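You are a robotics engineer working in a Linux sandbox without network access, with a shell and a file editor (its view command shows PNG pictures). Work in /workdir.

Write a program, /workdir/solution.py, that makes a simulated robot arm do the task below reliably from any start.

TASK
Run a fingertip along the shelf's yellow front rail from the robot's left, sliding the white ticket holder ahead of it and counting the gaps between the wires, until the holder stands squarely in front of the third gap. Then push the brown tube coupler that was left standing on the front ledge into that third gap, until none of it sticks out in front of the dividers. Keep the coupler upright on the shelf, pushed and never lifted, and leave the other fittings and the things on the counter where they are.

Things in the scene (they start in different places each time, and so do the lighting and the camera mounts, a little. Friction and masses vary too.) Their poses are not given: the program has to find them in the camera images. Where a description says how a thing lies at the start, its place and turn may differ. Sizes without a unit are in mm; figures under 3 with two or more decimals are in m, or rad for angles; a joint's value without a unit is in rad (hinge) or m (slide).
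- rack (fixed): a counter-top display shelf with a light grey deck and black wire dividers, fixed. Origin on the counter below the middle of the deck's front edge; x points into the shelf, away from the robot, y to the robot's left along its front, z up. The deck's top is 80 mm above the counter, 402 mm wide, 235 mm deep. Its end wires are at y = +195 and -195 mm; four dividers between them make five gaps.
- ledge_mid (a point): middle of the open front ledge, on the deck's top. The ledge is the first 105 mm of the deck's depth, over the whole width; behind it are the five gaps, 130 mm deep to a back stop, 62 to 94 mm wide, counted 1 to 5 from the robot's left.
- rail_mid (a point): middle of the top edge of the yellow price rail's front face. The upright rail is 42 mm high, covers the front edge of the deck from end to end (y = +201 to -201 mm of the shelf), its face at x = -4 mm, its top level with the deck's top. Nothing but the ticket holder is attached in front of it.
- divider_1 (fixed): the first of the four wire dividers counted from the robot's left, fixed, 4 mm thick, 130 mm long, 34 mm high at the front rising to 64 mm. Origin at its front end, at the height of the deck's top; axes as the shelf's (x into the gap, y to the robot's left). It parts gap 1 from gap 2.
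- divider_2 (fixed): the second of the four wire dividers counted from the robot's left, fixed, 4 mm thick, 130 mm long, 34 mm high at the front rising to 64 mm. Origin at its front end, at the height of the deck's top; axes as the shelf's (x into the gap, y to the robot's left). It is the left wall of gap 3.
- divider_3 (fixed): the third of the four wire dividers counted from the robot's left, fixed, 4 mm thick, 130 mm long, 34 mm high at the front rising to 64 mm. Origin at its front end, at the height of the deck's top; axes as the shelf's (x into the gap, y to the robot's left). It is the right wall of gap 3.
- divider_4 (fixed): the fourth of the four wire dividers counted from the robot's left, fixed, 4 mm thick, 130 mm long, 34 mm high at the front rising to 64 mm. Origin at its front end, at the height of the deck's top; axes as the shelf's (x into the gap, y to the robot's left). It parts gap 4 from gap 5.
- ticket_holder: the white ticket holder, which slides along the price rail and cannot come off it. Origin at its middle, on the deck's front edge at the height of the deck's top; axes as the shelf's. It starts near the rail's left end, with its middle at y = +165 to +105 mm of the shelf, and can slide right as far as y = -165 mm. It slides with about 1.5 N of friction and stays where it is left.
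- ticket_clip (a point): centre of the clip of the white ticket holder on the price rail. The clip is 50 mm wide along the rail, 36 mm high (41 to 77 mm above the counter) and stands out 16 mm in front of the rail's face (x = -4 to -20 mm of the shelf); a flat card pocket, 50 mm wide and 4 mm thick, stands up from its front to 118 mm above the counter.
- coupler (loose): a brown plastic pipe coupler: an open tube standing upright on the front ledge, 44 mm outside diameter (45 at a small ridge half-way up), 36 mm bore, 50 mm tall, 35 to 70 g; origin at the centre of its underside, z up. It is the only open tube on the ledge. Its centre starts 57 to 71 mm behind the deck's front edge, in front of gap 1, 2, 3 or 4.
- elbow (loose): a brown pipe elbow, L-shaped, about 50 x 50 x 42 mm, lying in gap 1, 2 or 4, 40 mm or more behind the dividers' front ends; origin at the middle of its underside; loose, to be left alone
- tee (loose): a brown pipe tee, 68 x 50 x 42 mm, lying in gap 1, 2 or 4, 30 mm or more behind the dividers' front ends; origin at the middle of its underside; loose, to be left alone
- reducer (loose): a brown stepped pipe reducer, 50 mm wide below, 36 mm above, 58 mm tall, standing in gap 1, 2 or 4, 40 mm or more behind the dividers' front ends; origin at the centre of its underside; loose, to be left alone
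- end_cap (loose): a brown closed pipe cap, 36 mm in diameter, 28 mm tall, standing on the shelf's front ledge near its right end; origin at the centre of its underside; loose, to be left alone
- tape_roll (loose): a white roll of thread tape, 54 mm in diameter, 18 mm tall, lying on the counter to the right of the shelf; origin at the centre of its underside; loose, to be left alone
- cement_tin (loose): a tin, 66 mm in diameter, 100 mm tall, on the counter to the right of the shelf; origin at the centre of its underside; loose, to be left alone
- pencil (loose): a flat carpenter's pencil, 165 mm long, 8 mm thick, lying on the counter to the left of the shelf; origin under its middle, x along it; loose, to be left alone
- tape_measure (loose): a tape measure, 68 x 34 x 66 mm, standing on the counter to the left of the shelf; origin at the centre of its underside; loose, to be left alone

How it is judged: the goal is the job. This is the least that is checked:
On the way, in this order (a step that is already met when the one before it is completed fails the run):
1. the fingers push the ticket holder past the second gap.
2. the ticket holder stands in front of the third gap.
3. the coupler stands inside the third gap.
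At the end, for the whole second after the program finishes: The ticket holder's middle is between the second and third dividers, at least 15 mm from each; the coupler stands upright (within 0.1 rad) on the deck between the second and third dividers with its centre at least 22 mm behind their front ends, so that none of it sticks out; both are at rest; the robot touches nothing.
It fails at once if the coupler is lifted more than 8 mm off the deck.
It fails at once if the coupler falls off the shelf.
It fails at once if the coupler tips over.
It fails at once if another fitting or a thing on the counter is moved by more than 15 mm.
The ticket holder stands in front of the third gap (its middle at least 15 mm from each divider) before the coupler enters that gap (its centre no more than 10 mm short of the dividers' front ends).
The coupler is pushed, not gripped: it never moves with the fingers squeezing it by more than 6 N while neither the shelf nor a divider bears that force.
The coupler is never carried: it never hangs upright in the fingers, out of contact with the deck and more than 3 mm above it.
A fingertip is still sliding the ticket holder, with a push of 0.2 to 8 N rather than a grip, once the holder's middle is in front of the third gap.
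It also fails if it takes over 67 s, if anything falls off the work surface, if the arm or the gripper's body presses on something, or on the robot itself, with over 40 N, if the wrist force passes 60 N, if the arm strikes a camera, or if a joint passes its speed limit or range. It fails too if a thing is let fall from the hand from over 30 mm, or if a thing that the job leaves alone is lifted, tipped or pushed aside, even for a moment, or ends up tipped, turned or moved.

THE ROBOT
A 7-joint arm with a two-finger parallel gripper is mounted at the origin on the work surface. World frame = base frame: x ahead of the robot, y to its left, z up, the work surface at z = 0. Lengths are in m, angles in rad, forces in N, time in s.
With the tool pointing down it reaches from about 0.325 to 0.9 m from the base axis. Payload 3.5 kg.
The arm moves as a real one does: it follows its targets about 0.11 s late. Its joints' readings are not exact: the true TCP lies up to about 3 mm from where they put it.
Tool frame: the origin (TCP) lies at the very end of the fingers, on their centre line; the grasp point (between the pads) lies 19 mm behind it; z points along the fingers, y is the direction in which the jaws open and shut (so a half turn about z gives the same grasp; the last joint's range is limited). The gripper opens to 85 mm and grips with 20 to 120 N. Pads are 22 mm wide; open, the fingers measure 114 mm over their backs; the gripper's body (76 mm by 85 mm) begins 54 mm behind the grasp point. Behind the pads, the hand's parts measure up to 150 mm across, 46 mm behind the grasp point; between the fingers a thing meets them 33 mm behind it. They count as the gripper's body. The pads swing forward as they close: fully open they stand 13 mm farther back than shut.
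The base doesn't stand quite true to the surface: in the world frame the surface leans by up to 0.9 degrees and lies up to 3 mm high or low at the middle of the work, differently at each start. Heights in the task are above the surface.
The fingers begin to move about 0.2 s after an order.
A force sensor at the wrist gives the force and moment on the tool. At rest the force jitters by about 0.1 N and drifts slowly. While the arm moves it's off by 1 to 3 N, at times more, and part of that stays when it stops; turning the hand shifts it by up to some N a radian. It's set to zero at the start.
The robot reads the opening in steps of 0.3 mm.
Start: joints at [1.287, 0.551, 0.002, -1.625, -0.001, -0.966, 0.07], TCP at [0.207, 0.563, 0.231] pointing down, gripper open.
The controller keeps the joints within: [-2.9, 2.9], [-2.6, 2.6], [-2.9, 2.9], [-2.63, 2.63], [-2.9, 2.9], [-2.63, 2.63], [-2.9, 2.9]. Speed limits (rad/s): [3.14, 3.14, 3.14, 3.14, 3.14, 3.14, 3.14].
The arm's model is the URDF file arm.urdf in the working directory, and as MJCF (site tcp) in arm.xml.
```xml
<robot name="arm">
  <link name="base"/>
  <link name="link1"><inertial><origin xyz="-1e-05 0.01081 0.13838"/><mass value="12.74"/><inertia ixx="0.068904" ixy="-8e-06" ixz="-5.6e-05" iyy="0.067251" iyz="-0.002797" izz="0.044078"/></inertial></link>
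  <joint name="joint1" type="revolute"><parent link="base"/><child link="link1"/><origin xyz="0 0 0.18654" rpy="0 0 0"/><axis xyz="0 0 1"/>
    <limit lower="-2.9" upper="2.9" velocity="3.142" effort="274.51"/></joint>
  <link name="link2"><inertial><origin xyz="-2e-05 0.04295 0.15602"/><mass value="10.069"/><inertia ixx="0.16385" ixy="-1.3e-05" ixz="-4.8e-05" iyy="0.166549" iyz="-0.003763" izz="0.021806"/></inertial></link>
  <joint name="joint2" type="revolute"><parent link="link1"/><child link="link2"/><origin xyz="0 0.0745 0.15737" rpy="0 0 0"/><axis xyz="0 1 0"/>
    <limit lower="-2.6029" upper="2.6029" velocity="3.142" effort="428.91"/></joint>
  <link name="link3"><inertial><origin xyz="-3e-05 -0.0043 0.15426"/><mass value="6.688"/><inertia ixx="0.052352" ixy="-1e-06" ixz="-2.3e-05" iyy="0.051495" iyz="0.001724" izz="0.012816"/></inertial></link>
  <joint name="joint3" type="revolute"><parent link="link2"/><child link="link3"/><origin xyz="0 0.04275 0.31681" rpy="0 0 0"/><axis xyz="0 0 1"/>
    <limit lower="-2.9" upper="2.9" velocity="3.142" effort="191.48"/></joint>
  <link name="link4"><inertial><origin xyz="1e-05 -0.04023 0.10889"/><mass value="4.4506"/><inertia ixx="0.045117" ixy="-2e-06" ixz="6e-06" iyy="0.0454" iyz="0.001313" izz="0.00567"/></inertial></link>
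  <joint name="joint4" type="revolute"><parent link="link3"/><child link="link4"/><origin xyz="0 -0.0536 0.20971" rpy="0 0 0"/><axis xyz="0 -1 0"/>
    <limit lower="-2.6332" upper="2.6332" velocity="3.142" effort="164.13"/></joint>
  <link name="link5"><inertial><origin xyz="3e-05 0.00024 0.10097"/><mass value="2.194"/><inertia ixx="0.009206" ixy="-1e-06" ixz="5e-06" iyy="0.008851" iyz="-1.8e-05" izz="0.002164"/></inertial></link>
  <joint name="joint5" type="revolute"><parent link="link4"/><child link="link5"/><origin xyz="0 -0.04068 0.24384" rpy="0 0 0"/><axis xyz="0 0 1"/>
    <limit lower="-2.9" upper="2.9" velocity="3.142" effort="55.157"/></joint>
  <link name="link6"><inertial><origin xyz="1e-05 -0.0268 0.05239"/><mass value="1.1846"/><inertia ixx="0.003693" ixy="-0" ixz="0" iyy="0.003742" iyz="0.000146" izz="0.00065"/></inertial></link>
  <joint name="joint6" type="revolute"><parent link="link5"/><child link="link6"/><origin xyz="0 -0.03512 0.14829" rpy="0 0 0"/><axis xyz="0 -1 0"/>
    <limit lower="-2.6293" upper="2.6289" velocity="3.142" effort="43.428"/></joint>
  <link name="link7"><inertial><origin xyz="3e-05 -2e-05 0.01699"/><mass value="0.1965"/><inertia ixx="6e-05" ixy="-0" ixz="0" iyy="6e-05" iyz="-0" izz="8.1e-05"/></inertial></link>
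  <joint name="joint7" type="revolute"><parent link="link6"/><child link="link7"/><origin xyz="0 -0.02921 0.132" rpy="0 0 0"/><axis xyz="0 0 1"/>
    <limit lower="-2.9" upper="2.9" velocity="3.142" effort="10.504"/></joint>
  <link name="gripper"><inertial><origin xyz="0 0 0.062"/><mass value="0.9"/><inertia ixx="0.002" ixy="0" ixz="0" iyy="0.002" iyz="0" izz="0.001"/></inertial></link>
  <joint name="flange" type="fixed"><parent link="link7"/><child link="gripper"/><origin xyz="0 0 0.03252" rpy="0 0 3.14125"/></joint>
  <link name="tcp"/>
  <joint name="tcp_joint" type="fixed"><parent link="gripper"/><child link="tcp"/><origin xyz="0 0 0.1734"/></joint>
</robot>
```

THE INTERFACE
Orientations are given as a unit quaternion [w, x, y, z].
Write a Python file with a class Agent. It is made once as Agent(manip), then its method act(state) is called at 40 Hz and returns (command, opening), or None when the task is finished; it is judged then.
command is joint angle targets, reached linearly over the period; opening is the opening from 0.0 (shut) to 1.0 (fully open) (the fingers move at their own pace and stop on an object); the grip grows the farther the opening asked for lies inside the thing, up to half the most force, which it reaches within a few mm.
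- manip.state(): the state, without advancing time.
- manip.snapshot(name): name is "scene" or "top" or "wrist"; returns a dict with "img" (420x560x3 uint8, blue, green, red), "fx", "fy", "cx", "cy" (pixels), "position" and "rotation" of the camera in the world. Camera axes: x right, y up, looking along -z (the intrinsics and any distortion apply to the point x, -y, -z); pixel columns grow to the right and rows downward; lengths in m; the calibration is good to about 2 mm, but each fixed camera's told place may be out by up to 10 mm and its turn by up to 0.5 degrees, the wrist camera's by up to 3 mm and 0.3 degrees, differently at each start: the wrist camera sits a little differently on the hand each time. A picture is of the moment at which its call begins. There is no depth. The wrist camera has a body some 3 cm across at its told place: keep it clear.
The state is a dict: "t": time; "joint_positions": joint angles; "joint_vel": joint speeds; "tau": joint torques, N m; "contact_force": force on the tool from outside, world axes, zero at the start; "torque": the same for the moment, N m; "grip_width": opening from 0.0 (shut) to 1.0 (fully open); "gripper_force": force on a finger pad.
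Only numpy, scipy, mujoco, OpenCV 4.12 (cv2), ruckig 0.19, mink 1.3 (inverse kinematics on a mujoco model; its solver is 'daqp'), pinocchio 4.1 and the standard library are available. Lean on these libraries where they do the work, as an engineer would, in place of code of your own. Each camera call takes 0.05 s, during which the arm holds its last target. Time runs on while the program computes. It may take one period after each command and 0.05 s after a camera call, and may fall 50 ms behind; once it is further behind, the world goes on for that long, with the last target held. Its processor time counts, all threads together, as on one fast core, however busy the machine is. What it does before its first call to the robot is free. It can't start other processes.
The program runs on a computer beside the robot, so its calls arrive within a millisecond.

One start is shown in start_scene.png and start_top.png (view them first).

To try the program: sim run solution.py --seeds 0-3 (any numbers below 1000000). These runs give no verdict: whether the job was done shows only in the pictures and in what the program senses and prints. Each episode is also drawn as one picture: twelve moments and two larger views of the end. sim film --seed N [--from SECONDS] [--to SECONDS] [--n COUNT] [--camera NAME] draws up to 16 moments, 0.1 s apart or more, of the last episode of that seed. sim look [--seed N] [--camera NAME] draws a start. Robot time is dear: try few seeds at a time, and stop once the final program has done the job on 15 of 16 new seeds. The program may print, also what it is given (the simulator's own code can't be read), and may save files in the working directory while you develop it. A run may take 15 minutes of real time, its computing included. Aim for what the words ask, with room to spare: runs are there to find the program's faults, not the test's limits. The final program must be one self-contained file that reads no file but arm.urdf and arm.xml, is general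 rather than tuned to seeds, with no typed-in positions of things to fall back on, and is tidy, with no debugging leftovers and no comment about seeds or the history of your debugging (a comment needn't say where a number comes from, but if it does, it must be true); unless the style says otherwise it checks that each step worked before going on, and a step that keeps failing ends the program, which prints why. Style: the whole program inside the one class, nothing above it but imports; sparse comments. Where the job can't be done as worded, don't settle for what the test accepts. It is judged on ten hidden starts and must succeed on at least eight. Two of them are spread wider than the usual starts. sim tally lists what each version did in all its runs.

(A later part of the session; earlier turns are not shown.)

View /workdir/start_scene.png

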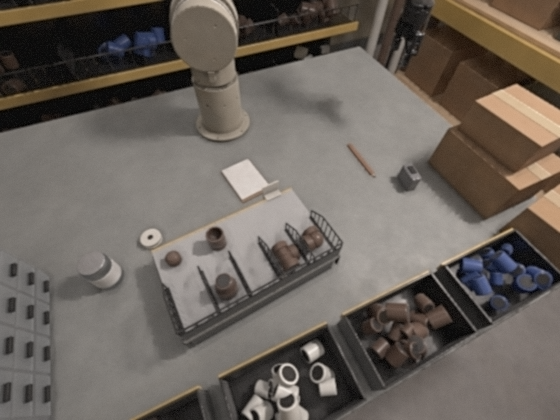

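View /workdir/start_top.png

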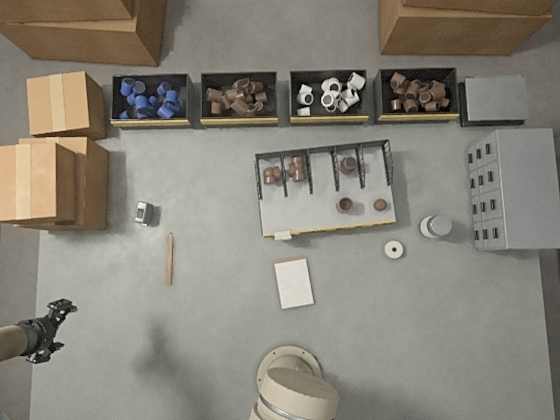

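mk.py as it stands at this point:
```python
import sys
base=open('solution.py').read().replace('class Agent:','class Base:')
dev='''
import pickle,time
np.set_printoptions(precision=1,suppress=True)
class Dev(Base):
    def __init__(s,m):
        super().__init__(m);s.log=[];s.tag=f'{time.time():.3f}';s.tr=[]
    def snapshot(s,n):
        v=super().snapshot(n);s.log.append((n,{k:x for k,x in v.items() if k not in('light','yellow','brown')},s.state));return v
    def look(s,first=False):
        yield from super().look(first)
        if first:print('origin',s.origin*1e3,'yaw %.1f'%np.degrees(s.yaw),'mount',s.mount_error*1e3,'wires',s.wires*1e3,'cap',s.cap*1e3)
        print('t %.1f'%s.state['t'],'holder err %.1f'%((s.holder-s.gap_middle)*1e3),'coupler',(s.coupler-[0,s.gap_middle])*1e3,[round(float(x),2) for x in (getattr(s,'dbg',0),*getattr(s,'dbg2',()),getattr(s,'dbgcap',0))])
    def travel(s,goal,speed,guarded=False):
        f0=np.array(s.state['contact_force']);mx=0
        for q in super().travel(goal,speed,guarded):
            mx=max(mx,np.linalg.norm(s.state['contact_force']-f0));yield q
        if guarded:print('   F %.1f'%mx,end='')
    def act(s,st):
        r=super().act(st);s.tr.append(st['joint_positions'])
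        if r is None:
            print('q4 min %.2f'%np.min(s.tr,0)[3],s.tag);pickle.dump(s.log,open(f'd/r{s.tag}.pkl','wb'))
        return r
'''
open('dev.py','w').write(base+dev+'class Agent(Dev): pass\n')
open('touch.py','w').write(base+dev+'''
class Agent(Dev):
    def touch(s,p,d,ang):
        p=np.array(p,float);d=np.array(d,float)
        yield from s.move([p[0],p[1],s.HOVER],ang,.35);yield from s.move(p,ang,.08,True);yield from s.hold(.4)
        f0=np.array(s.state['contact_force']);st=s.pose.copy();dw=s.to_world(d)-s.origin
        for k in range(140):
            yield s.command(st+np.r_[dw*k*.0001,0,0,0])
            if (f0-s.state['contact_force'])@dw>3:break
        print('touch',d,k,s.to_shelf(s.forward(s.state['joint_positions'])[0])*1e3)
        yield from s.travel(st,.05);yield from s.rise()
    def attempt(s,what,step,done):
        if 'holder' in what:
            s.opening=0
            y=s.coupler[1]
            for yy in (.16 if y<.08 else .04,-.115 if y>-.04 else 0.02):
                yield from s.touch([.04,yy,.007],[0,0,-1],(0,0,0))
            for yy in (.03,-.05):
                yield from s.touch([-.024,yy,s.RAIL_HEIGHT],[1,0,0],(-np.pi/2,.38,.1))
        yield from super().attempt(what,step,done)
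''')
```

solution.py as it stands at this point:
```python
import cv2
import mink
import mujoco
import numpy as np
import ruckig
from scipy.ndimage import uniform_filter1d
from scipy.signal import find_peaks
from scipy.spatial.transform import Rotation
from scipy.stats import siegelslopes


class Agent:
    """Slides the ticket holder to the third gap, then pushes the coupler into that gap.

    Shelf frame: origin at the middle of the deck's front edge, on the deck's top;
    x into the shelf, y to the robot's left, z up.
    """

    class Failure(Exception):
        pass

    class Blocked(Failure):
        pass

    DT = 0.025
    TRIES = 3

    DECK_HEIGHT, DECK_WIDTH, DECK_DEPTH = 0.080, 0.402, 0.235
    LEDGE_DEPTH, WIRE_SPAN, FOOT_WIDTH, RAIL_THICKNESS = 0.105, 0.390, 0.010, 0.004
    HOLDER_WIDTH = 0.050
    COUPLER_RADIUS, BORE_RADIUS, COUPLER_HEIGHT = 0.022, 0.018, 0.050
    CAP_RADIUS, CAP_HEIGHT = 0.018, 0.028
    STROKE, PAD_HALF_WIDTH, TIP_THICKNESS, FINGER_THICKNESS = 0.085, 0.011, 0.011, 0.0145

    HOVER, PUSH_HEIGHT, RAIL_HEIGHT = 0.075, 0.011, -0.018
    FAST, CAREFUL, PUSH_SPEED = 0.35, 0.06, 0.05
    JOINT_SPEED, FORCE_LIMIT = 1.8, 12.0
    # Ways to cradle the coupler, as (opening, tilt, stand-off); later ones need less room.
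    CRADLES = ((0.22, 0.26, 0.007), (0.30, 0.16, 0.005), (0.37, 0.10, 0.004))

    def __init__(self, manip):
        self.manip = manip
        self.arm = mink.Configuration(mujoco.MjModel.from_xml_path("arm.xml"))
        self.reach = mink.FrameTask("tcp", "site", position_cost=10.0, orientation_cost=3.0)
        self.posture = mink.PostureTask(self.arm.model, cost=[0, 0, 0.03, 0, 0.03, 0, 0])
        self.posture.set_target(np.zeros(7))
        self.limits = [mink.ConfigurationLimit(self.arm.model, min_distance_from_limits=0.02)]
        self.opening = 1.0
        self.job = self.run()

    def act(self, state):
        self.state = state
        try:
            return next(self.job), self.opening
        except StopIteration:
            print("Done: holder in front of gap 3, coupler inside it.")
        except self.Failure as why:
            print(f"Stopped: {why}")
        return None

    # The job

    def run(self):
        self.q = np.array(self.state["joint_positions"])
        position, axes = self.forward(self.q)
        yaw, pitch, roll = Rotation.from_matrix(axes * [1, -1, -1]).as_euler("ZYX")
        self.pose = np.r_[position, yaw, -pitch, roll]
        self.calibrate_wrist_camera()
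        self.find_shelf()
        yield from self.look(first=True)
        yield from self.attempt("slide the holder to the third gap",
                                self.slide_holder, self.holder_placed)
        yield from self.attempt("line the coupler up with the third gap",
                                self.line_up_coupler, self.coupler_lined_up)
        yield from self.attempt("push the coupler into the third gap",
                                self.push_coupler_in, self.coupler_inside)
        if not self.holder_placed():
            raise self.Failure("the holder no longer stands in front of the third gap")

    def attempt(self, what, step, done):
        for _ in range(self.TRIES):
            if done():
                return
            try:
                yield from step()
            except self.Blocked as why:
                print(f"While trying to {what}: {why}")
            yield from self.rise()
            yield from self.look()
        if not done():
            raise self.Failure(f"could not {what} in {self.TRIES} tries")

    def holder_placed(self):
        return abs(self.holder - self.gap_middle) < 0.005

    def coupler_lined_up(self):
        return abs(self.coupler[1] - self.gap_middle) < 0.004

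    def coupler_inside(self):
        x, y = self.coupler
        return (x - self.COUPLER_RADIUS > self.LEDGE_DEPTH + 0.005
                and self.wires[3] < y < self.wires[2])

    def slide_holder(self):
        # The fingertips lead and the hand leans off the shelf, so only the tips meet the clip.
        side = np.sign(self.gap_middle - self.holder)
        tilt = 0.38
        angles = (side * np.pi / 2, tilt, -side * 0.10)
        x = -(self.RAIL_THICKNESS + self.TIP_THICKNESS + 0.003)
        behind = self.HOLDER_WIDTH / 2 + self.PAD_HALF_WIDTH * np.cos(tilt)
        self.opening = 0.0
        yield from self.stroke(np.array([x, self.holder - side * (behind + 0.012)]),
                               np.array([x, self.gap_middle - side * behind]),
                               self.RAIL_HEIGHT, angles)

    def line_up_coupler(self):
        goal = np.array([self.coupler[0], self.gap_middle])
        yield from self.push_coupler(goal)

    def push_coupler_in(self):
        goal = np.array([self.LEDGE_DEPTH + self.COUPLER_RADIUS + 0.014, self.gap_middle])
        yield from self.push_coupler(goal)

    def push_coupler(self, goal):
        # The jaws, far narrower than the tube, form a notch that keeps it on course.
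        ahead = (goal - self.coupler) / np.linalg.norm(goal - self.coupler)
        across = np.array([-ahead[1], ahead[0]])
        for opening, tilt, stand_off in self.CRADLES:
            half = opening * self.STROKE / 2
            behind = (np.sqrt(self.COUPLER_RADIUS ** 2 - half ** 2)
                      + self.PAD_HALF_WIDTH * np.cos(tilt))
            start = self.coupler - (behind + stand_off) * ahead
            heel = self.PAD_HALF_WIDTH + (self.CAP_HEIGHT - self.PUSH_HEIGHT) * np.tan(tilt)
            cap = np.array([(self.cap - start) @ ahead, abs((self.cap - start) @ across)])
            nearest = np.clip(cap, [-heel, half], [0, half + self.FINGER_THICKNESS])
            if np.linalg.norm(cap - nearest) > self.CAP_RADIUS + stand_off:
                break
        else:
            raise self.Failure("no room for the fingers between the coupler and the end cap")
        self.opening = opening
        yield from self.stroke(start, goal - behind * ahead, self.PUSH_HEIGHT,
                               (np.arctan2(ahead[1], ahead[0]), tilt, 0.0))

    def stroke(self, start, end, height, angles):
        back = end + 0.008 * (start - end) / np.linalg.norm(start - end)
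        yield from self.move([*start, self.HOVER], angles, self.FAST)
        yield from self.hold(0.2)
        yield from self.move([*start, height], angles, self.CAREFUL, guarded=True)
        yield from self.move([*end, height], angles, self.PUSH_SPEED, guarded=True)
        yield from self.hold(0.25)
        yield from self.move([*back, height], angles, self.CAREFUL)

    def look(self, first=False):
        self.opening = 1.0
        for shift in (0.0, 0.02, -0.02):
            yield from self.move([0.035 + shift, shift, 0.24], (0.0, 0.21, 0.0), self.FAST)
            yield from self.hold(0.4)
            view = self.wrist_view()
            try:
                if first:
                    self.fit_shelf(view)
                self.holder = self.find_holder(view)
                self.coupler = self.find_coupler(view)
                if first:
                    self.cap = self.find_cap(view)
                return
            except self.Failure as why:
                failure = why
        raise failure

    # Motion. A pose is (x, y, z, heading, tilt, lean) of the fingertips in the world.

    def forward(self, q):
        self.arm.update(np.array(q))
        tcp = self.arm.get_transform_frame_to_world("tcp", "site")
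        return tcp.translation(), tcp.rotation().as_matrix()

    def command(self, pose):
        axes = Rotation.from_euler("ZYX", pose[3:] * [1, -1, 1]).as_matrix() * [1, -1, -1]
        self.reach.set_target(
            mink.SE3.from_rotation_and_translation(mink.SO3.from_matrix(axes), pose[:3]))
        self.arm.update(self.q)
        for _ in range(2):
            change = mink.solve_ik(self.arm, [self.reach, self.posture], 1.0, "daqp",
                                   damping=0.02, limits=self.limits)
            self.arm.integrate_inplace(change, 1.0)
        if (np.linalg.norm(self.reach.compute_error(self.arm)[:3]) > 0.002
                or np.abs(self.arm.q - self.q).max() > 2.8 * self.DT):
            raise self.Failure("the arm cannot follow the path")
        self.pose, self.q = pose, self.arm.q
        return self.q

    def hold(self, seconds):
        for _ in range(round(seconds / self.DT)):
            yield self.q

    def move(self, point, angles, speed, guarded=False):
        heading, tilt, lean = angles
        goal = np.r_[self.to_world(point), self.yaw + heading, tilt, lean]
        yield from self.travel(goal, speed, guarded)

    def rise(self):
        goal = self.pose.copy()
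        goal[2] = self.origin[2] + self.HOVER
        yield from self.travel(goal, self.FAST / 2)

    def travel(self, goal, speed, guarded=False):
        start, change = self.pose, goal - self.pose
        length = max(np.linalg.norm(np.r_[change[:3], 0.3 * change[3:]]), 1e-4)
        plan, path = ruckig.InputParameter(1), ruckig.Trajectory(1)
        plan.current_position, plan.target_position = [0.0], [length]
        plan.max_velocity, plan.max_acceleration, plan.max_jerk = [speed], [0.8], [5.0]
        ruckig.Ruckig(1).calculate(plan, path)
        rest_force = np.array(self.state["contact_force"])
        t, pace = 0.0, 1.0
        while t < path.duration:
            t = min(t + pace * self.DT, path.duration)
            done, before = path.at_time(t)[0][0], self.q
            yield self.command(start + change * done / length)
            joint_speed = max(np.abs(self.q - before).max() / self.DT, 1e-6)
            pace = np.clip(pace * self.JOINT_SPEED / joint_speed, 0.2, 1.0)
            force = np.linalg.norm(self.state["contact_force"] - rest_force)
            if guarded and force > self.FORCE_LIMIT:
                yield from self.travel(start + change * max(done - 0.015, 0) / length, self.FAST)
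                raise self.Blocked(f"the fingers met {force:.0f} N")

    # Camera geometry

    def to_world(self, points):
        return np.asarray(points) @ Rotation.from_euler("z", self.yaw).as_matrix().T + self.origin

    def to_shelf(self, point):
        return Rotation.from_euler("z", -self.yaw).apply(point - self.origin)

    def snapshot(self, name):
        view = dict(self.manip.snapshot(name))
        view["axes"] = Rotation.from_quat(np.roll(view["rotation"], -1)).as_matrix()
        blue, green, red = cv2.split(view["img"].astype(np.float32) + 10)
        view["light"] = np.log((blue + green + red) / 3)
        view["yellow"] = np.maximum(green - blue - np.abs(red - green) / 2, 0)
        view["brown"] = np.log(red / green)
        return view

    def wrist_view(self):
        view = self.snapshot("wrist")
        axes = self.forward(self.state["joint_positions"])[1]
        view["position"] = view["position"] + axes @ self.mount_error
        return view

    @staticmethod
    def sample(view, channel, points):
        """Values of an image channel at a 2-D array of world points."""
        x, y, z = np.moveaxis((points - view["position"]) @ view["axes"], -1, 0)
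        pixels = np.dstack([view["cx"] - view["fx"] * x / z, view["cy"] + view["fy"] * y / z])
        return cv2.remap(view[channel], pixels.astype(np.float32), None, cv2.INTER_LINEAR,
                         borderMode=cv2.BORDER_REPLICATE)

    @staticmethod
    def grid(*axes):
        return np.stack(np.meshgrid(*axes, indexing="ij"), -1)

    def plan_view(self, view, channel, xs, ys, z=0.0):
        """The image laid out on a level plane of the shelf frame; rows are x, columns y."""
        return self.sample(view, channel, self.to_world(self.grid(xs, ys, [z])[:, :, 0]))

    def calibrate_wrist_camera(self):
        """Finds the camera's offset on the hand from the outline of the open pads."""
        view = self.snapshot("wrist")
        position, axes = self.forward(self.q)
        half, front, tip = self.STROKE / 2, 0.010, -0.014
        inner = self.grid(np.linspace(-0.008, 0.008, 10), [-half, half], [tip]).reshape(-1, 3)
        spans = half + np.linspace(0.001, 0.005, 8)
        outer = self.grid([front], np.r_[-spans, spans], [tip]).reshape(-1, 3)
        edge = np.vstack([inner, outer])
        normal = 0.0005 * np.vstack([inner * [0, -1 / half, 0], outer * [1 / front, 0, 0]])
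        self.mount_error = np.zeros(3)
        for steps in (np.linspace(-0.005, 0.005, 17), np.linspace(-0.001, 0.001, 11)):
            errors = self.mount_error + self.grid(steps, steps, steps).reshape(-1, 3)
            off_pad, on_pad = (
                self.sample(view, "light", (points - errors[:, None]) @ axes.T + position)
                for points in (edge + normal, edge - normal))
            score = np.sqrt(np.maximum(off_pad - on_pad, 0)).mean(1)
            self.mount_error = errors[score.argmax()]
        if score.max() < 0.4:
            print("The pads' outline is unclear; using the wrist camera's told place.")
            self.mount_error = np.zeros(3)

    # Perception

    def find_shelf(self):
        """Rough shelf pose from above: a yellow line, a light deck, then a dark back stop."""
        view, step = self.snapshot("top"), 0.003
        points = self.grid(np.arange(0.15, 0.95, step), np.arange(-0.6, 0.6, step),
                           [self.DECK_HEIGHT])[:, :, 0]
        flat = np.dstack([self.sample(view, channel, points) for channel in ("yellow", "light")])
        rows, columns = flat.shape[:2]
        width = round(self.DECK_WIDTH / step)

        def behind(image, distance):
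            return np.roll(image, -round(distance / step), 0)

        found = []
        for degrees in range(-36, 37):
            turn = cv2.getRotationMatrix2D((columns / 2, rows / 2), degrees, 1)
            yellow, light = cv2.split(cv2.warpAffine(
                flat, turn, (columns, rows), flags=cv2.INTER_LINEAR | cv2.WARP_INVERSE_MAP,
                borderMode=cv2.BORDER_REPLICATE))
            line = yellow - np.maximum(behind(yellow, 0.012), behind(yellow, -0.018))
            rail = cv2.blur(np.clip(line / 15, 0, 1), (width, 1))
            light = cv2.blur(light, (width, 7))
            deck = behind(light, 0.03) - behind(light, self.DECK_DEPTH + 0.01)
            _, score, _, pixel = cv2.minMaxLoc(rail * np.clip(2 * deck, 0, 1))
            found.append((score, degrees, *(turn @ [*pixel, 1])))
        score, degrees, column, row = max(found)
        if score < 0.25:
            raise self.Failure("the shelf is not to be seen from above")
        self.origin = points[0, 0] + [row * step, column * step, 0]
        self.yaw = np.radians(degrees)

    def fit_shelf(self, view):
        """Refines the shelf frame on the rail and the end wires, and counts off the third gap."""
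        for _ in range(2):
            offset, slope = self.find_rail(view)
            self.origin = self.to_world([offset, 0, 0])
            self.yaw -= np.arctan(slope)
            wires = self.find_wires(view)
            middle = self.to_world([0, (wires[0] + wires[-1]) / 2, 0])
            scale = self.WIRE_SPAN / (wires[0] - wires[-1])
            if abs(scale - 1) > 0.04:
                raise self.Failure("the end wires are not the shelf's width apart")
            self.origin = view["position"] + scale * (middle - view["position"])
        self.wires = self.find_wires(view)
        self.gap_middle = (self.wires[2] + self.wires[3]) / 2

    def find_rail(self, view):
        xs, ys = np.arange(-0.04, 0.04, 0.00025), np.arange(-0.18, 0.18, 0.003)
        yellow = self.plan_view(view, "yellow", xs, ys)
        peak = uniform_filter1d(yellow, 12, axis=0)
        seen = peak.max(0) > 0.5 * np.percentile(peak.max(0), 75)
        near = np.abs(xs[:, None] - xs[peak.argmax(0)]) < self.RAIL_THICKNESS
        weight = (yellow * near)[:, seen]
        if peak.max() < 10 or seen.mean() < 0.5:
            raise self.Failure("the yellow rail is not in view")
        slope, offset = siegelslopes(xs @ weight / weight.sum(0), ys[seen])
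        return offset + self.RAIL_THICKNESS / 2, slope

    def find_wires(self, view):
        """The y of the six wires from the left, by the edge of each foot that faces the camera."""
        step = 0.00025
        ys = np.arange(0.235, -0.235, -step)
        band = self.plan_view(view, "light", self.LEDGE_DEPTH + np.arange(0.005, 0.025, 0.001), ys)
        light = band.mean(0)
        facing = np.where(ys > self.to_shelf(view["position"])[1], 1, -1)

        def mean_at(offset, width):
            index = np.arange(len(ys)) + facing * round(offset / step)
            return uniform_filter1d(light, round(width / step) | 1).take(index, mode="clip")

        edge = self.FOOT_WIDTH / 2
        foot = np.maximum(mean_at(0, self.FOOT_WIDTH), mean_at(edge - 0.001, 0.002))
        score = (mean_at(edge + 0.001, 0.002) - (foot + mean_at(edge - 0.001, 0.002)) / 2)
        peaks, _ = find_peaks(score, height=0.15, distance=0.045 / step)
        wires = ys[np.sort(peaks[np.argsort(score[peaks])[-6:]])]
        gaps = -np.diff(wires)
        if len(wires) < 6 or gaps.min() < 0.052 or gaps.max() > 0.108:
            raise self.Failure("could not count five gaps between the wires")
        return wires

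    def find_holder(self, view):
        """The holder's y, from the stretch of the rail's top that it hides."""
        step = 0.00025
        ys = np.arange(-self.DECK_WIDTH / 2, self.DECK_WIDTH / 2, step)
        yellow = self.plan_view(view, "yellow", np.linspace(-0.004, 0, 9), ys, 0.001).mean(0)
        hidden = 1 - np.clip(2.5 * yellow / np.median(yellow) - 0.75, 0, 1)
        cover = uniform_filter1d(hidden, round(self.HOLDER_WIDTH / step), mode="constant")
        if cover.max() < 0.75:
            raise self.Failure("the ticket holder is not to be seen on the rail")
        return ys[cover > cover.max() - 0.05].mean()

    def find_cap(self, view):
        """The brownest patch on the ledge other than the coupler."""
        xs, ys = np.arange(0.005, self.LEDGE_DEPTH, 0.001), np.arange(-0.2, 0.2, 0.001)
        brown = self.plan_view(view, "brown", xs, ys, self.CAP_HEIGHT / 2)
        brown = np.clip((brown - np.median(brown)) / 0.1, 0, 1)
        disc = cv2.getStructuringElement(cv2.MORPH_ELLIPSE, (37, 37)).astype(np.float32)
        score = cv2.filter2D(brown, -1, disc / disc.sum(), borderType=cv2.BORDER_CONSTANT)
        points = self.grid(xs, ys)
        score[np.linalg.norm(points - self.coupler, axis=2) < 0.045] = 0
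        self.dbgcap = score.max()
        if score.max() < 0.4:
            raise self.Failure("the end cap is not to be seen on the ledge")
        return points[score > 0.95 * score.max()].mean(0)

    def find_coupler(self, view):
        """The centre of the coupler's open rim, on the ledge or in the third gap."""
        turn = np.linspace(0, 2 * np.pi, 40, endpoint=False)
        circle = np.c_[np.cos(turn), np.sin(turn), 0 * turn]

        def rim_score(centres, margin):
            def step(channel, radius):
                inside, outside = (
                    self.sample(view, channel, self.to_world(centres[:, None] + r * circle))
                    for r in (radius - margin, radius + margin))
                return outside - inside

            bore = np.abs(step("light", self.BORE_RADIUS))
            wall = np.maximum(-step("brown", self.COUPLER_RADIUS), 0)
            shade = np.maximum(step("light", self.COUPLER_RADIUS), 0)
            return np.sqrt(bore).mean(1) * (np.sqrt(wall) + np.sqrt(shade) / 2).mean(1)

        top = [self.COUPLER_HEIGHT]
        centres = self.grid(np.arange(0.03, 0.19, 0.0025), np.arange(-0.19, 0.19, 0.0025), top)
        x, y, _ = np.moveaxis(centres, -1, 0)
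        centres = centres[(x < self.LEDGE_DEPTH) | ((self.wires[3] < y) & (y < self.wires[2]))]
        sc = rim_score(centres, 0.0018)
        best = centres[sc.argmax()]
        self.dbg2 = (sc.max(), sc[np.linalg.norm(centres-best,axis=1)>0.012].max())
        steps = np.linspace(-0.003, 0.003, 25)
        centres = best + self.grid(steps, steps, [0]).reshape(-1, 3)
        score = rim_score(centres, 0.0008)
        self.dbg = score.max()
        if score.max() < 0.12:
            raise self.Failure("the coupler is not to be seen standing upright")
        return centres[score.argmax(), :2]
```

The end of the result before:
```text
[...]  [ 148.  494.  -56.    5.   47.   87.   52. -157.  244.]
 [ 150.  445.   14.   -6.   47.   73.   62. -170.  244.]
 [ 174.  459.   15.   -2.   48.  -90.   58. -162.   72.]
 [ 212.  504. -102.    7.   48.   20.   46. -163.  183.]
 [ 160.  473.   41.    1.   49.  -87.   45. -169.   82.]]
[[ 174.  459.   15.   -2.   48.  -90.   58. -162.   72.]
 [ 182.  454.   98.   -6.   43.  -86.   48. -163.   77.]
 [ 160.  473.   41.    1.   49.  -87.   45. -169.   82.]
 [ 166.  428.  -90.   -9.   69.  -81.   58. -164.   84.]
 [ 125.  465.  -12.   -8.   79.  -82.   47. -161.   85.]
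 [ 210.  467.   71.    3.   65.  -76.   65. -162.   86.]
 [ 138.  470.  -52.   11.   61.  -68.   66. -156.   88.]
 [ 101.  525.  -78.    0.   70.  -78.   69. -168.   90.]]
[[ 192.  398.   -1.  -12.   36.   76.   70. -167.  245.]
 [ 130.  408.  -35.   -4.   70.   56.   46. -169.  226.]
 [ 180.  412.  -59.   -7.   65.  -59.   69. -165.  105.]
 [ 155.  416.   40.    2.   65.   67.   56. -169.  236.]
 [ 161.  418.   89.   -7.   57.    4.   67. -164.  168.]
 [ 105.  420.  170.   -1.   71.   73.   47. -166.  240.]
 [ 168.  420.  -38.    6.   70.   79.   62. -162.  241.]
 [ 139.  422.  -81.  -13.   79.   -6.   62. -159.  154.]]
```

```bash
cd /workdir; python3 - <<'E'
s=open('solution.py').read()
s=s.replace('''        return abs(self.coupler[1] - self.gap_middle) < 0.004
''','''        x, y = self.coupler
        return abs(y - self.gap_middle) < 0.004 and x > self.STAGING_DEPTH - 0.008
''')
s=s.replace('''        # The fingertips lead and the hand leans off the shelf, so only the tips meet the clip.
        side = np.sign(self.gap_middle - self.holder)
        tilt = 0.38
        angles = (side * np.pi / 2, tilt, -side * 0.10)
''','''        # The tips lead, so only they meet the clip; the hand leans out to clear the coupler.
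        side = np.sign(self.gap_middle - self.holder)
        tilt, lean = 0.38, 0.10
        if side * (self.coupler[1] - self.gap_middle) < self.COUPLER_RADIUS:
            lean = np.interp(self.coupler[0], [0.027, 0.052], [0.37, lean])
        angles = (side * np.pi / 2, tilt, -side * lean)
''')
s=s.replace('''        goal = np.array([self.coupler[0], self.gap_middle])
        yield from self.push_coupler(goal)
''','''        # The fingers must later fit between holder and coupler, so one near the edge is slanted
        # back. If the way is too short for that, it goes past the gap and returns on the next try.
        x, y = self.coupler
        way = self.gap_middle - y
        deeper = max(self.STAGING_DEPTH - x, 0.0)
        run = abs(way)
        if deeper - run * self.SLANT > 0.004:
            run = (run + deeper / self.SLANT) / 2
        yield from self.push_coupler(
            self.coupler + [min(deeper, run * self.SLANT), np.copysign(run, way)])
''')
s=s.replace("    # Ways to cradle","    STAGING_DEPTH, SLANT = 0.058, 0.36\n    # Ways to cradle")
s=s.replace("[0.035 + shift, shift, 0.24], (0.0, 0.21, 0.0)","[shift / 2 - 0.01, shift, 0.24], (0.0, 0.28, 0.0)")
s=s.replace("np.arange(0.03, 0.19, 0.0025)","np.arange(0.015, 0.19, 0.0025)")
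s=s.replace("TRIES = 3","TRIES = 4")
open('solution.py','w').write(s)
m=open('mk.py').read()
m=m.replace("    def act(s,st):",'''    def hold(s,t):
        yield from super().hold(t)
        if t<.3:
            v=s.wrist_view();p=s.to_shelf(s.forward(s.state['joint_positions'])[0]);c=s.to_shelf(s.pose[:3])
            try:k=(s.find_coupler(v)-[0,s.gap_middle])*1e3
            except s.Failure:k=None
            print('    [%s track'%('hover' if t==.2 else 'end'),(p-c)*1e3,'tcp',(c[:2]-[0,s.gap_middle])*1e3,'coupler',k,']',end='' if t==.2 else '\\\\n')
    def act(s,st):''')
m=m.replace("if k not in('light','yellow','brown')},s.state))","if k not in('light','yellow','brown')},s.state,{k:np.copy(getattr(s,k)) for k in('origin','yaw','wires','mount_error','pose') if hasattr(s,k)}))")
open('mk.py','w').write(m)
E
python3 mk.py; sim run dev.py --seeds 25,13,206,192 | grep -v drawn
```

```text
seed 25: ran (41.63 s, 1.08 s of it while the program computed)
  peaks (forces smoothed over 0.04 s; joint_speed as a share of its limit): {'wrist_N': 2.14, 'joint_speed': 0.57}
  printed:
    origin [ 494.3 -140.8   80.5] yaw -3.9 mount [1.9 1.1 1.1] wires [ 195.   112.2   34.7  -34.8 -112.8 -195. ] cap [  58.6 -164. ]
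    t 3.7 holder err 143.0 coupler [30.2 44.3] [0.32, 0.42, 0.18, 0.97]
        [hover track [ 0.5  1.7 -1.5] tcp [-18.  190.2] coupler [93.2 47.3] ]   F 1.8   F 3.8    [end track [-0.8 -0.3 -0. ] tcp [-18.   35.2] coupler [37.2 43.8] ]
    t 15.5 holder err 1.9 coupler [30.2 44.3] [0.31, 0.39, 0.18, 0.97]
        [hover track [ 0.7  0.5 -0.2] tcp [17.5 79.6] coupler [30.7 43. ] ]   F 1.9   F 1.9    [end track [-0.1  0.2 -0.2] tcp [41.7 12.3] coupler [ 52.  -15.2] ]
    t 24.4 holder err 1.9 coupler [ 51.2 -14.7] [0.36, 0.48, 0.18, 0.97]
        [hover track [ 0.   0.2 -0.8] tcp [ 38.5 -50.1] coupler [ 51.2 -14.2] ]   F 2.6   F 1.4    [end track [0.1 0.3 0. ] tcp [ 46.2 -28.7] coupler [57.2 -0.5] ]
    t 32.2 holder err 1.8 coupler [56.7 -0.7] [0.35, 0.47, 0.18, 0.97]
        [hover track [ 0.5 -0.1  0.7] tcp [19.2 -1.1] coupler [57.5 -0.7] ]   F 1.8   F 1.7    [end track [-0.4 -0.1 -0.3] tcp [110.5  -0.3] coupler [140.5   0.5] ]
    t 40.2 holder err 1.8 coupler [139.2  -0.5] [0.34, 0.43, 0.18, 0.97]
    Done: holder in front of gap 3, coupler inside it.
    q4 min -2.24 1799219142.409
seed 13: ran (35.08 s, 1.21 s of it while the program computed)
  peaks (forces smoothed over 0.04 s; joint_speed as a share of its limit): {'wrist_N': 9.03, 'joint_speed': 0.49}
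  printed:
    origin [411.1 149.6  82.3] yaw -6.8 mount [ 0.8 -2.3  1.7] wires [ 195.   124.2   47.   -40.3 -123.3 -195. ] cap [  66.9 -171.9]
    t 3.2 holder err 149.1 coupler [ 64.7 124.4] [0.34, 0.3, 0.14, 0.98]
        [hover track [-0.2  0.  -0.5] tcp [-18.  196.3] coupler [ 62.2 125.1] ]   F 9.1   F 9.6    [end track [ 0.3 -0.2  0.3] tcp [-18.   35.2] coupler None ]
    t 15.1 holder err -0.5 coupler [ 64.7 124.1] [0.35, 0.33, 0.13, 0.98]
        [hover track [-0.3  0.3 -0.6] tcp [ 64.8 161.7] coupler [ 62.2 125.9] ]   F 1.8   F 2.3    [end track [ 0.2 -0.   0.1] tcp [64.7 30.5] coupler [65.7  0.4] ]
    t 25.7 holder err -0.4 coupler [66.7 -1.1] [0.24, 0.3, 0.13, 0.98]
        [hover track [0.2 0.6 0.1] tcp [29.2 -1.7] coupler [67.   0.4] ]   F 2.1   F 2.1    [end track [-0.2 -0.3 -0.2] tcp [110.5  -0.5] coupler [75.7 32.6] ]
    t 33.6 holder err -0.5 coupler [140.5  -3.9] [0.3, 0.37, 0.13, 0.98]
    Done: holder in front of gap 3, coupler inside it.
    q4 min -2.27 1799219142.349
seed 206: ran (41.13 s, 1.08 s of it while the program computed)
  peaks (forces smoothed over 0.04 s; joint_speed as a share of its limit): {'wrist_N': 2.36, 'joint_speed': 0.57}
  printed:
    origin [471.1 -22.4  80.3] yaw -5.0 mount [-0.2 -0.4 -0.6] wires [ 195.   110.7   45.   -45.8 -116.3 -195. ] cap [  60.3 -158.6]
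    t 3.5 holder err 130.6 coupler [30.   0.1] [0.2, 0.29, 0.17, 0.97]
        [hover track [ 0.2  1.1 -0.9] tcp [-18.  177.8] coupler [141.2  31.1] ]   F 1.8   F 3.4    [end track [-0.6 -0.8  0.2] tcp [-18.   35.2] coupler [29.   1.4] ]
    t 15.3 holder err -0.1 coupler [29.2 -0.1] [0.18, 0.26, 0.17, 0.97]
        [hover track [ 0.2  0.  -0.5] tcp [ 16.5 -35.5] coupler [29.7  1.6] ]   F 1.8   F 1.5    [end track [-0.   0.1 -0. ] tcp [33.3 11.1] coupler [43.7 39.1] ]
    t 23.5 holder err 0.0 coupler [44.2 37.4] [0.19, 0.26, 0.17, 0.97]
        [hover track [ 0.4  0.5 -0.2] tcp [31.5 72.7] coupler [44.2 37.9] ]   F 1.4   F 1.8    [end track [-0.  -0.1 -0. ] tcp [47.4 28.7] coupler [56.2  0.4] ]
    t 31.9 holder err 0.1 coupler [55.7 -0.4] [0.21, 0.26, 0.17, 0.97]
        [hover track [0.6 0.3 0.5] tcp [18.2 -0.5] coupler [56.5  0.6] ]   F 1.8   F 2.1    [end track [-0.3 -0.  -0.3] tcp [110.5  -0.1] coupler [140.    0.1] ]
    t 39.7 holder err -0.4 coupler [138.5  -1.6] [0.26, 0.28, 0.17, 0.97]
    Done: holder in front of gap 3, coupler inside it.
    q4 min -2.25 1799219142.075
seed 192: ran (34.1 s, 0.8 s of it while the program computed)
  peaks (forces smoothed over 0.04 s; joint_speed as a share of its limit): {'wrist_N': 2.16, 'joint_speed': 0.57}
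  printed:
    origin [425.3  -9.6  81.8] yaw -11.1 mount [ 0.4 -1.7  0.6] wires [ 195.   119.    34.7  -46.8 -117.3 -195. ] cap [  66.7 -164.5]
    t 3.5 holder err 152.3 coupler [31.5 79.5] [0.28, 0.29, 0.17, 0.95]
        [hover track [ 0.  -0.1 -0.3] tcp [-18.  199.5] coupler [ 48.  -58.5] ]   F 1.6   F 3.5    [end track [-0.1 -0.3  0.1] tcp [-18.   35.2] coupler None ]
    t 15.7 holder err 0.4 coupler [31.5 79.5] [0.28, 0.28, 0.18, 0.95]
        [hover track [ 0.   0.1 -0.2] tcp [ 19.6 115.1] coupler [30.7 79.3] ]   F 1.7   F 2.5    [end track [-0.3 -0.2 -0.1] tcp [48.3 29. ] coupler [58.   0.5] ]
    t 24.8 holder err 0.4 coupler [57.2  0. ] [0.25, 0.32, 0.17, 0.95]
        [hover track [0.4 0.4 0.3] tcp [19.7  0. ] coupler [58.2  0.5] ]   F 2.1   F 2.3    [end track [-0.3 -0.1 -0.2] tcp [110.5   0. ] coupler [140.   0.] ]
    t 32.6 holder err 0.4 coupler [139.   -1.7] [0.3, 0.29, 0.16, 0.95]
    Done: holder in front of gap 3, coupler inside it.
    q4 min -2.35 1799219142.063
4 run
```

```bash
cd /workdir; cat > t5.py <<'E'
from solution import *
import pickle,sys
class M:
    def snapshot(s,n): return s.d
m=M();A=Agent(m);rows=[]
for tag in sys.argv[1:]:
    L=pickle.load(open(f'd/r{tag}.pkl','rb'));T=[]
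    for k in (3,-3,-2,-1):
        n,m.d,A.state,at=L[k];A.__dict__.update(at);v=A.wrist_view()
        y0=(A.wires[2]+A.wires[3])/2+(.12 if k==3 else 0)
        xs=np.arange(.17,-.03,-.0004);ys=y0+np.arange(.09,-.09,-.0004)
        im=cv2.convertScaleAbs(A.plan_view(v,'img',xs,ys),alpha=1.5)
        px=lambda x,y:(round((ys[0]-y)/.0004),round((.17-x)/.0004))
        for w in A.wires: cv2.rectangle(im,px(.105,w+.005),px(.16,w-.005),(0,0,255))
        cv2.rectangle(im,px(0,.201),px(-.004,-.201),(0,0,255));T.append(im)
    rows.append(np.hstack([t[:500,:450] for t in T]))
cv2.imwrite('m.png',np.vstack(rows))
E
python3 t5.py 1799219142.349 1799219142.075 1799219142.063
```

View /workdir/m.png

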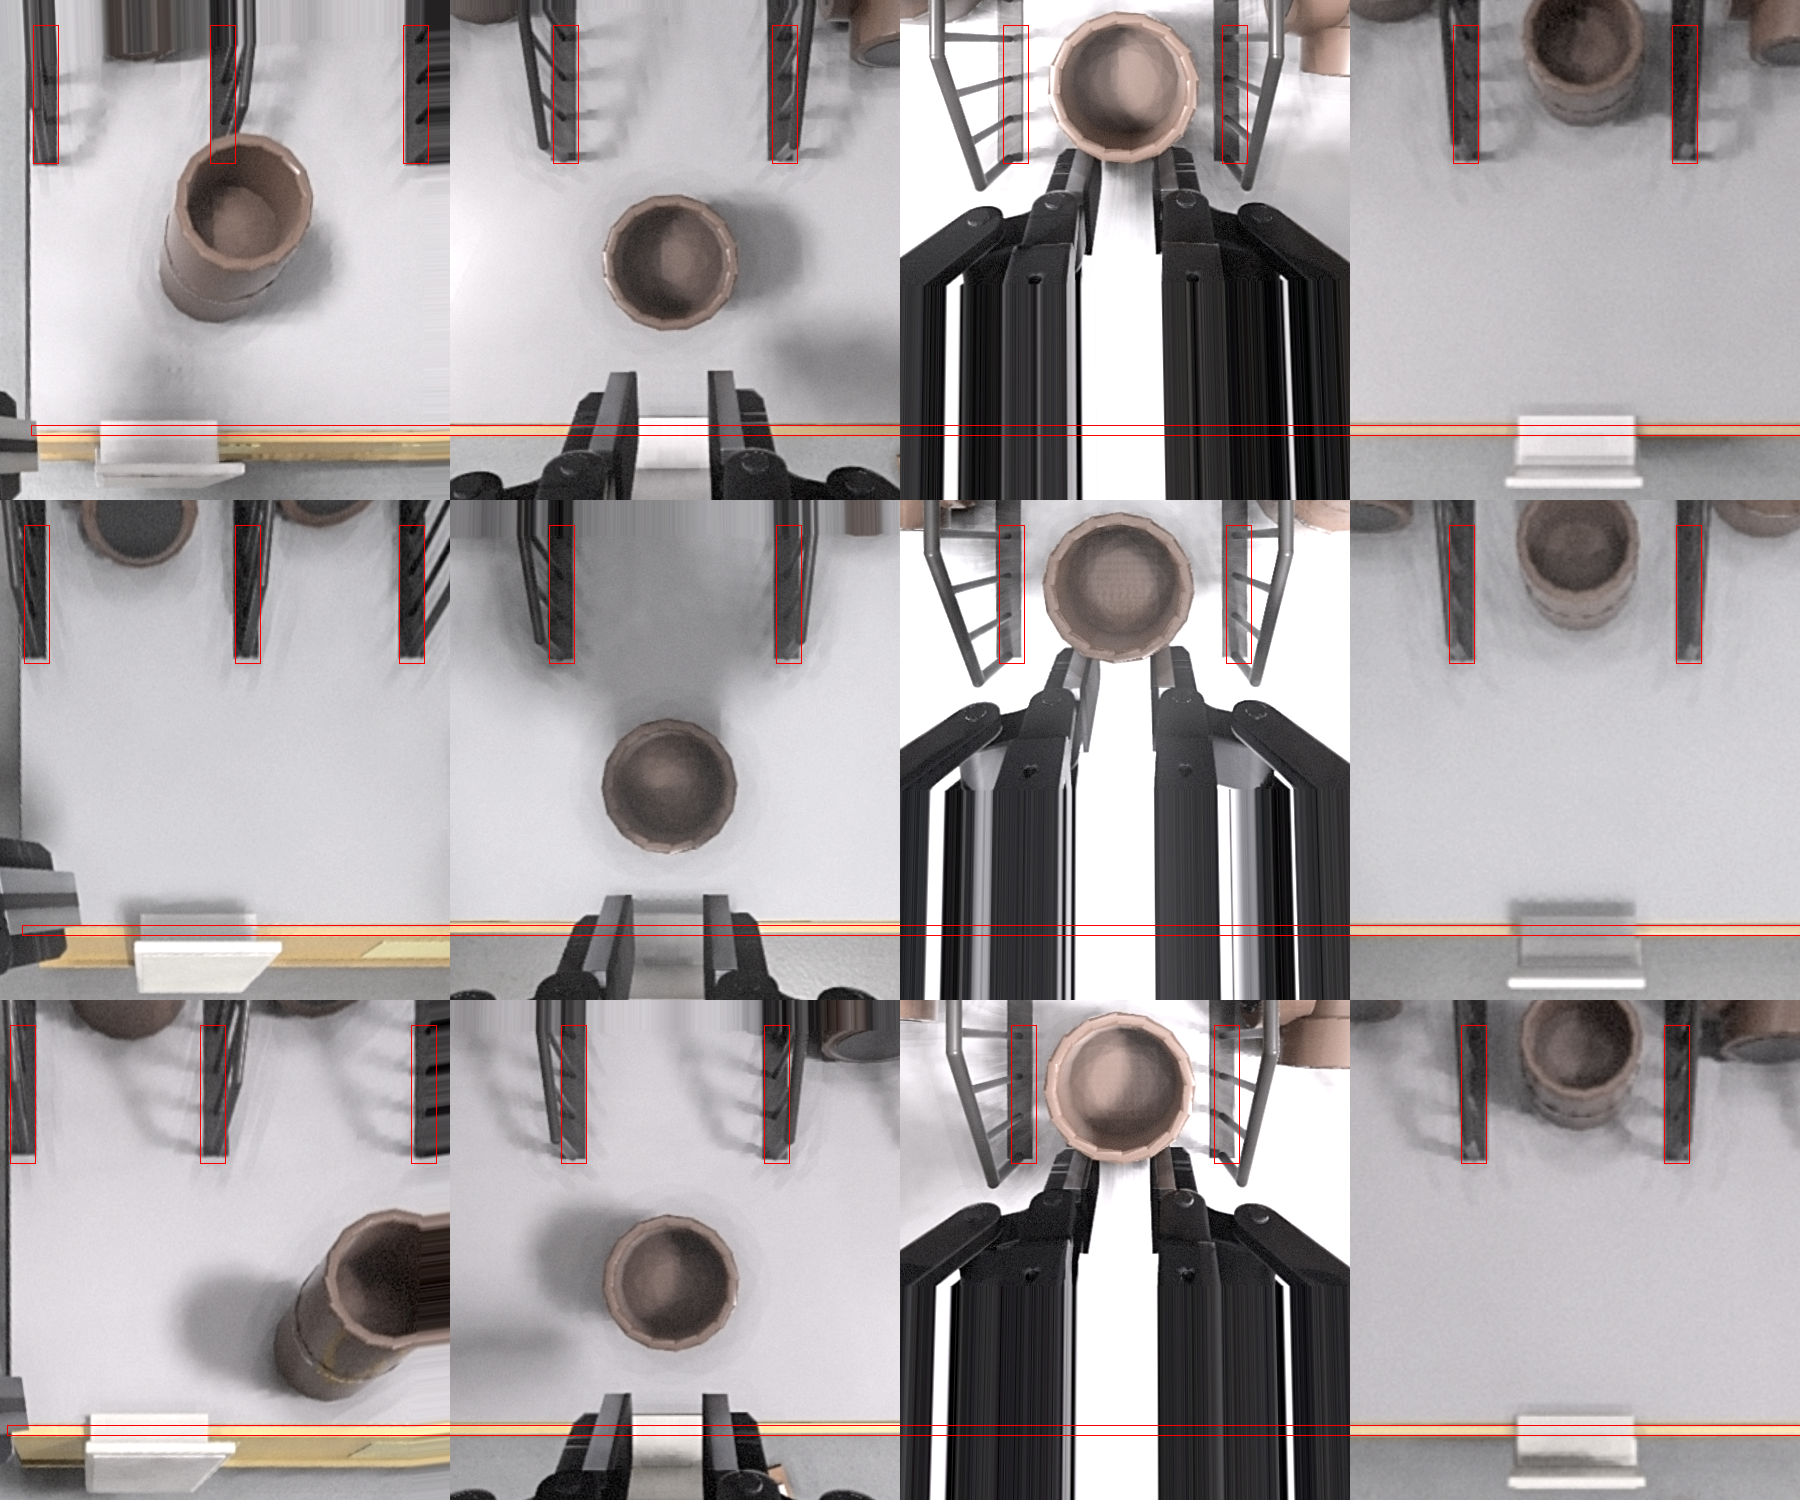

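```bash
cd /workdir; python3 - <<'E'
s=open('solution.py').read()
a=s.index('    def find_rail');b=s.index('    def find_wires')
s=s[:a]+'''    def find_rail(self, view, y_from, y_to):
        """Points (x, y) on the line where the yellow rail meets the deck."""
        xs, ys = np.arange(-0.035, 0.035, 0.00025), np.linspace(y_from, y_to, 100)
        yellow = self.plan_view(view, "yellow", xs, ys)
        fall = -gaussian_filter1d(yellow, 4, axis=0, order=1)
        seen = fall.max(0) > max(0.5 * np.percentile(fall.max(0), 85), 0.5)
        self.dbgrail = (seen.mean(), np.percentile(fall.max(0), 85))
        if seen.mean() < 0.25:
            raise self.Failure("the yellow rail is not in view")
        return xs[fall.argmax(0)][seen], ys[seen]

'''+s[b:]
s=s.replace("offset, slope = self.find_rail(view)","slope, offset = siegelslopes(*self.find_rail(view, -0.18, 0.18))")
s=s.replace("import uniform_filter1d","import gaussian_filter1d, uniform_filter1d")
s=s.replace('''        self.opening = 0.0
        yield from self.stroke(np.array([x, self.holder - side * (behind + 0.012)]),
                               np.array([x, self.gap_middle - side * behind]),
                               self.RAIL_HEIGHT, angles)
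''','''        start = np.array([x, self.holder - side * (behind + 0.012)])
        end = np.array([x, self.gap_middle - side * behind])
        self.opening = 0.0
        yield from self.move([*start, self.HOVER], angles, self.FAST)
        yield from self.hold(0.3)
        rail, _ = self.find_rail(self.wrist_view(), start[1], start[1] + side * 0.13)
        shift = [np.clip(np.median(rail), -0.005, 0.005), 0.0]
        yield from self.stroke(start + shift, end + shift, self.RAIL_HEIGHT, angles)
''')
open('solution.py','w').write(s)
E
cat > t6.py <<'E'
from solution import *
import pickle,sys,glob
np.set_printoptions(precision=1,suppress=True)
class M:
    def snapshot(s,n): return s.d
m=M();A=Agent(m)
for f in sorted(glob.glob('d/r17992191*.pkl')):
    L=pickle.load(open(f,'rb'))
    n,m.d,A.state,at=L[3];A.__dict__.update(at);v=A.wrist_view();y=A.to_shelf(A.pose[:3])[1]
    r,_=A.find_rail(v,y,y-.13);print(f,np.percentile(r,[10,50,90])*1e3,A.dbgrail,end=' ')
    n,m.d,A.state,_=L[2];v=A.wrist_view();r,_=A.find_rail(v,-.18,.18);print(np.percentile(r,[10,50,90])*1e3,A.dbgrail)
E
python3 t6.py
```

```text
d/r1799219142.063.pkl [-0.2 -0.2  0. ] (np.float64(0.63), np.float32(2.3668535)) [0.5 0.5 0.8] (np.float64(0.87), np.float32(1.5813236))
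d/r1799219142.075.pkl [-0.5 -0.2  0. ] (np.float64(0.63), np.float32(1.661666)) [0.3 0.5 0.5] (np.float64(0.86), np.float32(1.2629097))
d/r1799219142.349.pkl [-2.5 -2.5 -2.5] (np.float64(0.62), np.float32(1.8640336)) [0.3 0.5 0.5] (np.float64(0.86), np.float32(1.1623385))
d/r1799219142.409.pkl [0.8 1.3 1.3] (np.float64(0.64), np.float32(2.0774794)) [0.5 0.8 0.8] (np.float64(0.87), np.float32(1.4715214))
```

```bash
cd /workdir; python3 - <<'E'
import re
s=open('solution.py').read()
s=s.replace("85), 0.5)\n","85), 0.3)\n")
s=s.replace("0.085, 0.011, 0.011, 0.0145","0.085, 0.011, 0.012, 0.0145")
s=s.replace('''    class Blocked(Failure):
        pass

''','').replace('self.Blocked','self.Failure')
s=s.replace("if not self.holder_placed():","if not self.holder_placed(tolerance=0.010):")
s=s.replace('''    def holder_placed(self):
        return abs(self.holder - self.gap_middle) < 0.005''','''    def holder_placed(self, tolerance=0.005):
        return abs(self.holder - self.gap_middle) < tolerance''')
s=s.replace('''        centres = centres[(x < self.LEDGE_DEPTH) | ((self.wires[3] < y) & (y < self.wires[2]))]
''','''        on_ledge = (x < self.LEDGE_DEPTH) & (y > self.wires[4] - 0.01)
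        centres = centres[on_ledge | ((self.wires[3] < y) & (y < self.wires[2]))]
''')
s=s.replace("open rim, on the ledge or in the third gap.","open rim, in front of gaps 1 to 4 or in gap 3.")
s=s.replace("score = (mean_at(edge + 0.001, 0.002) - (foot + mean_at(edge - 0.001, 0.002)) / 2)","score = mean_at(edge + 0.001, 0.002) - (foot + mean_at(edge - 0.001, 0.002)) / 2")
open('solution_dbg.py','w').write(s)
s=s.replace('''        sc = rim_score(centres, 0.0018)
        best = centres[sc.argmax()]
''','''        best = centres[rim_score(centres, 0.0018).argmax()]
''')
s=re.sub(r' *self\.dbg.*\n','',s)
open('solution.py','w').write(s)
m=open('mk.py').read().replace("open('solution.py')","open('solution_dbg.py')").replace("if t<.3:","if False:")
open('mk.py','w').write(m)
E
python3 mk.py; sim run dev.py --seeds 13,30,22,174,139,185 | grep -v drawn
```

```text
seed 13: ran (34.58 s, 0.35 s of it while the program computed)
  peaks (forces smoothed over 0.04 s; joint_speed as a share of its limit): {'wrist_N': 2.2, 'joint_speed': 0.49}
  printed:
    origin [411.6 149.5  82.3] yaw -6.8 mount [ 0.8 -2.3  1.7] wires [ 195.   124.2   47.   -40.3 -123.5 -195. ] cap [  66.3 -172.1]
    t 2.9 holder err 149.1 coupler [ 64.2 124.4] [0.34, 0.31, 0.11, 0.98]
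       F 1.8   F 2.9t 15.3 holder err -0.1 coupler [ 64.2 124.4] [0.34, 0.31, 0.13, 0.98]
       F 1.8   F 2.9t 25.6 holder err -0.1 coupler [66.2 -1.1] [0.24, 0.3, 0.09, 0.98]
       F 1.8   F 2.1t 33.1 holder err -0.2 coupler [140.5  -4.1] [0.29, 0.36, 0.11, 0.98]
    Done: holder in front of gap 3, coupler inside it.
    q4 min -2.27 1799219313.568
seed 30: ran (33.83 s, 0.21 s of it while the program computed)
  peaks (forces smoothed over 0.04 s; joint_speed as a share of its limit): {'wrist_N': 2.37, 'joint_speed': 0.58}
  printed:
    origin [461.3 -20.5  81.5] yaw 1.7 mount [ 2.5 -0.8 -0.6] wires [ 195.   123.2   41.2  -40.8 -113.3 -195. ] cap [  45.1 -158. ]
    t 3.3 holder err 155.1 coupler [ 40.5 -77.7] [0.35, 0.46, 0.12, 0.88]
       F 1.7   F 4.0t 15.9 holder err 2.0 coupler [ 40.7 -77.5] [0.36, 0.43, 0.14, 0.88]
       F 2.1   F 2.4t 24.9 holder err 2.0 coupler [57.7 -0.5] [0.3, 0.43, 0.09, 0.88]
       F 1.6   F 1.9t 32.5 holder err 2.1 coupler [139.2  -0.2] [0.3, 0.37, 0.14, 0.88]
    Done: holder in front of gap 3, coupler inside it.
    q4 min -2.28 1799219314.612
seed 22: ran (33.77 s, 0.72 s of it while the program computed)
  peaks (forces smoothed over 0.04 s; joint_speed as a share of its limit): {'wrist_N': 2.34, 'joint_speed': 0.57}
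  printed:
    origin [504.  -6.  79.] yaw 3.3 mount [ 1.7 -1.3 -0.2] wires [ 195.   125.2   40.5  -41.5 -123.3 -195. ] cap [  52.9 -159.2]
    t 3.4 holder err 143.0 coupler [ 33.5 -73.2] [0.33, 0.4, 0.14, 0.98]
       F 1.5   F 3.3t 15.6 holder err 0.5 coupler [ 33.7 -73.2] [0.34, 0.39, 0.13, 0.98]
       F 2.1   F 1.9t 24.5 holder err 0.5 coupler [57.2 -1.5] [0.35, 0.49, 0.09, 0.98]
       F 2.1   F 2.0t 32.2 holder err 0.4 coupler [139.2  -0.7] [0.34, 0.42, 0.17, 0.98]
    Done: holder in front of gap 3, coupler inside it.
    q4 min -2.18 1799219313.746
seed 174: ran (33.43 s, 0.46 s of it while the program computed)
  peaks (forces smoothed over 0.04 s; joint_speed as a share of its limit): {'wrist_N': 2.42, 'joint_speed': 0.57}
  printed:
    origin [474.8  20.3  78.2] yaw -2.9 mount [-1.5 -0.4  0.2] wires [ 195.   118.2   43.2  -38.  -122.5 -195. ] cap [  57.1 -161.8]
    t 3.4 holder err 120.4 coupler [ 45.  -88.6] [0.34, 0.39, 0.13, 0.98]
       F 1.8   F 3.4t 15.0 holder err 1.9 coupler [ 44.7 -88.9] [0.35, 0.39, 0.12, 0.98]
       F 1.8   F 2.2t 24.4 holder err 1.9 coupler [57.2 -0.6] [0.34, 0.48, 0.11, 0.98]
       F 1.6   F 1.6t 32.0 holder err 1.8 coupler [138.7  -0.6] [0.34, 0.38, 0.17, 0.98]
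    Done: holder in front of gap 3, coupler inside it.
    q4 min -2.24 1799219314.906
seed 139: ran (32.67 s, 0.15 s of it while the program computed)
  peaks (forces smoothed over 0.04 s; joint_speed as a share of its limit): {'wrist_N': 2.43, 'joint_speed': 0.58}
  printed:
    origin [ 430.3 -103.1   80.8] yaw -11.5 mount [2.1 0.  1.7] wires [ 195.   110.5   43.5  -31.3 -109.5 -195. ] cap [  64.4 -160.5]
    t 3.5 holder err 158.6 coupler [78.5 -6.6] [0.33, 0.47, 0.1, 0.98]
       F 1.6   F 3.5t 16.0 holder err -0.2 coupler [78.2 -6.6] [0.35, 0.46, 0.1, 0.98]
       F 2.0   F 1.3t 24.0 holder err -0.2 coupler [77.5 -3.1] [0.34, 0.46, 0.12, 0.98]
       F 1.8   F 1.8t 31.3 holder err -0.2 coupler [139.2  -2.6] [0.34, 0.44, 0.16, 0.98]
    Done: holder in front of gap 3, coupler inside it.
    q4 min -2.28 1799219378.352
seed 185: ran (40.69 s, 0.27 s of it while the program computed)
  peaks (forces smoothed over 0.04 s; joint_speed as a share of its limit): {'wrist_N': 2.27, 'joint_speed': 0.58}
  printed:
    origin [ 444.2 -110.8   81.3] yaw -3.5 mount [-0.4 -0.8 -2.1] wires [ 195.   111.5   34.   -44.8 -116.8 -195. ] cap [  61.  -167.5]
    t 3.7 holder err 128.3 coupler [29.2 37.6] [0.3, 0.42, 0.1, 0.97]
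       F 1.9   F 3.1t 15.5 holder err 4.4 coupler [29.2 37.6] [0.27, 0.42, 0.12, 0.97]
       F 1.6   F 1.9t 24.0 holder err 2.0 coupler [ 48.7 -19.6] [0.31, 0.45, 0.1, 0.97]
       F 1.8   F 1.7t 31.6 holder err 1.9 coupler [55.7 -1.6] [0.29, 0.44, 0.09, 0.97]
       F 1.7   F 1.6t 39.3 holder err 1.8 coupler [138.7  -0.9] [0.31, 0.31, 0.13, 0.97]
    Done: holder in front of gap 3, coupler inside it.
    q4 min -2.37 1799219379.387
6 run
```

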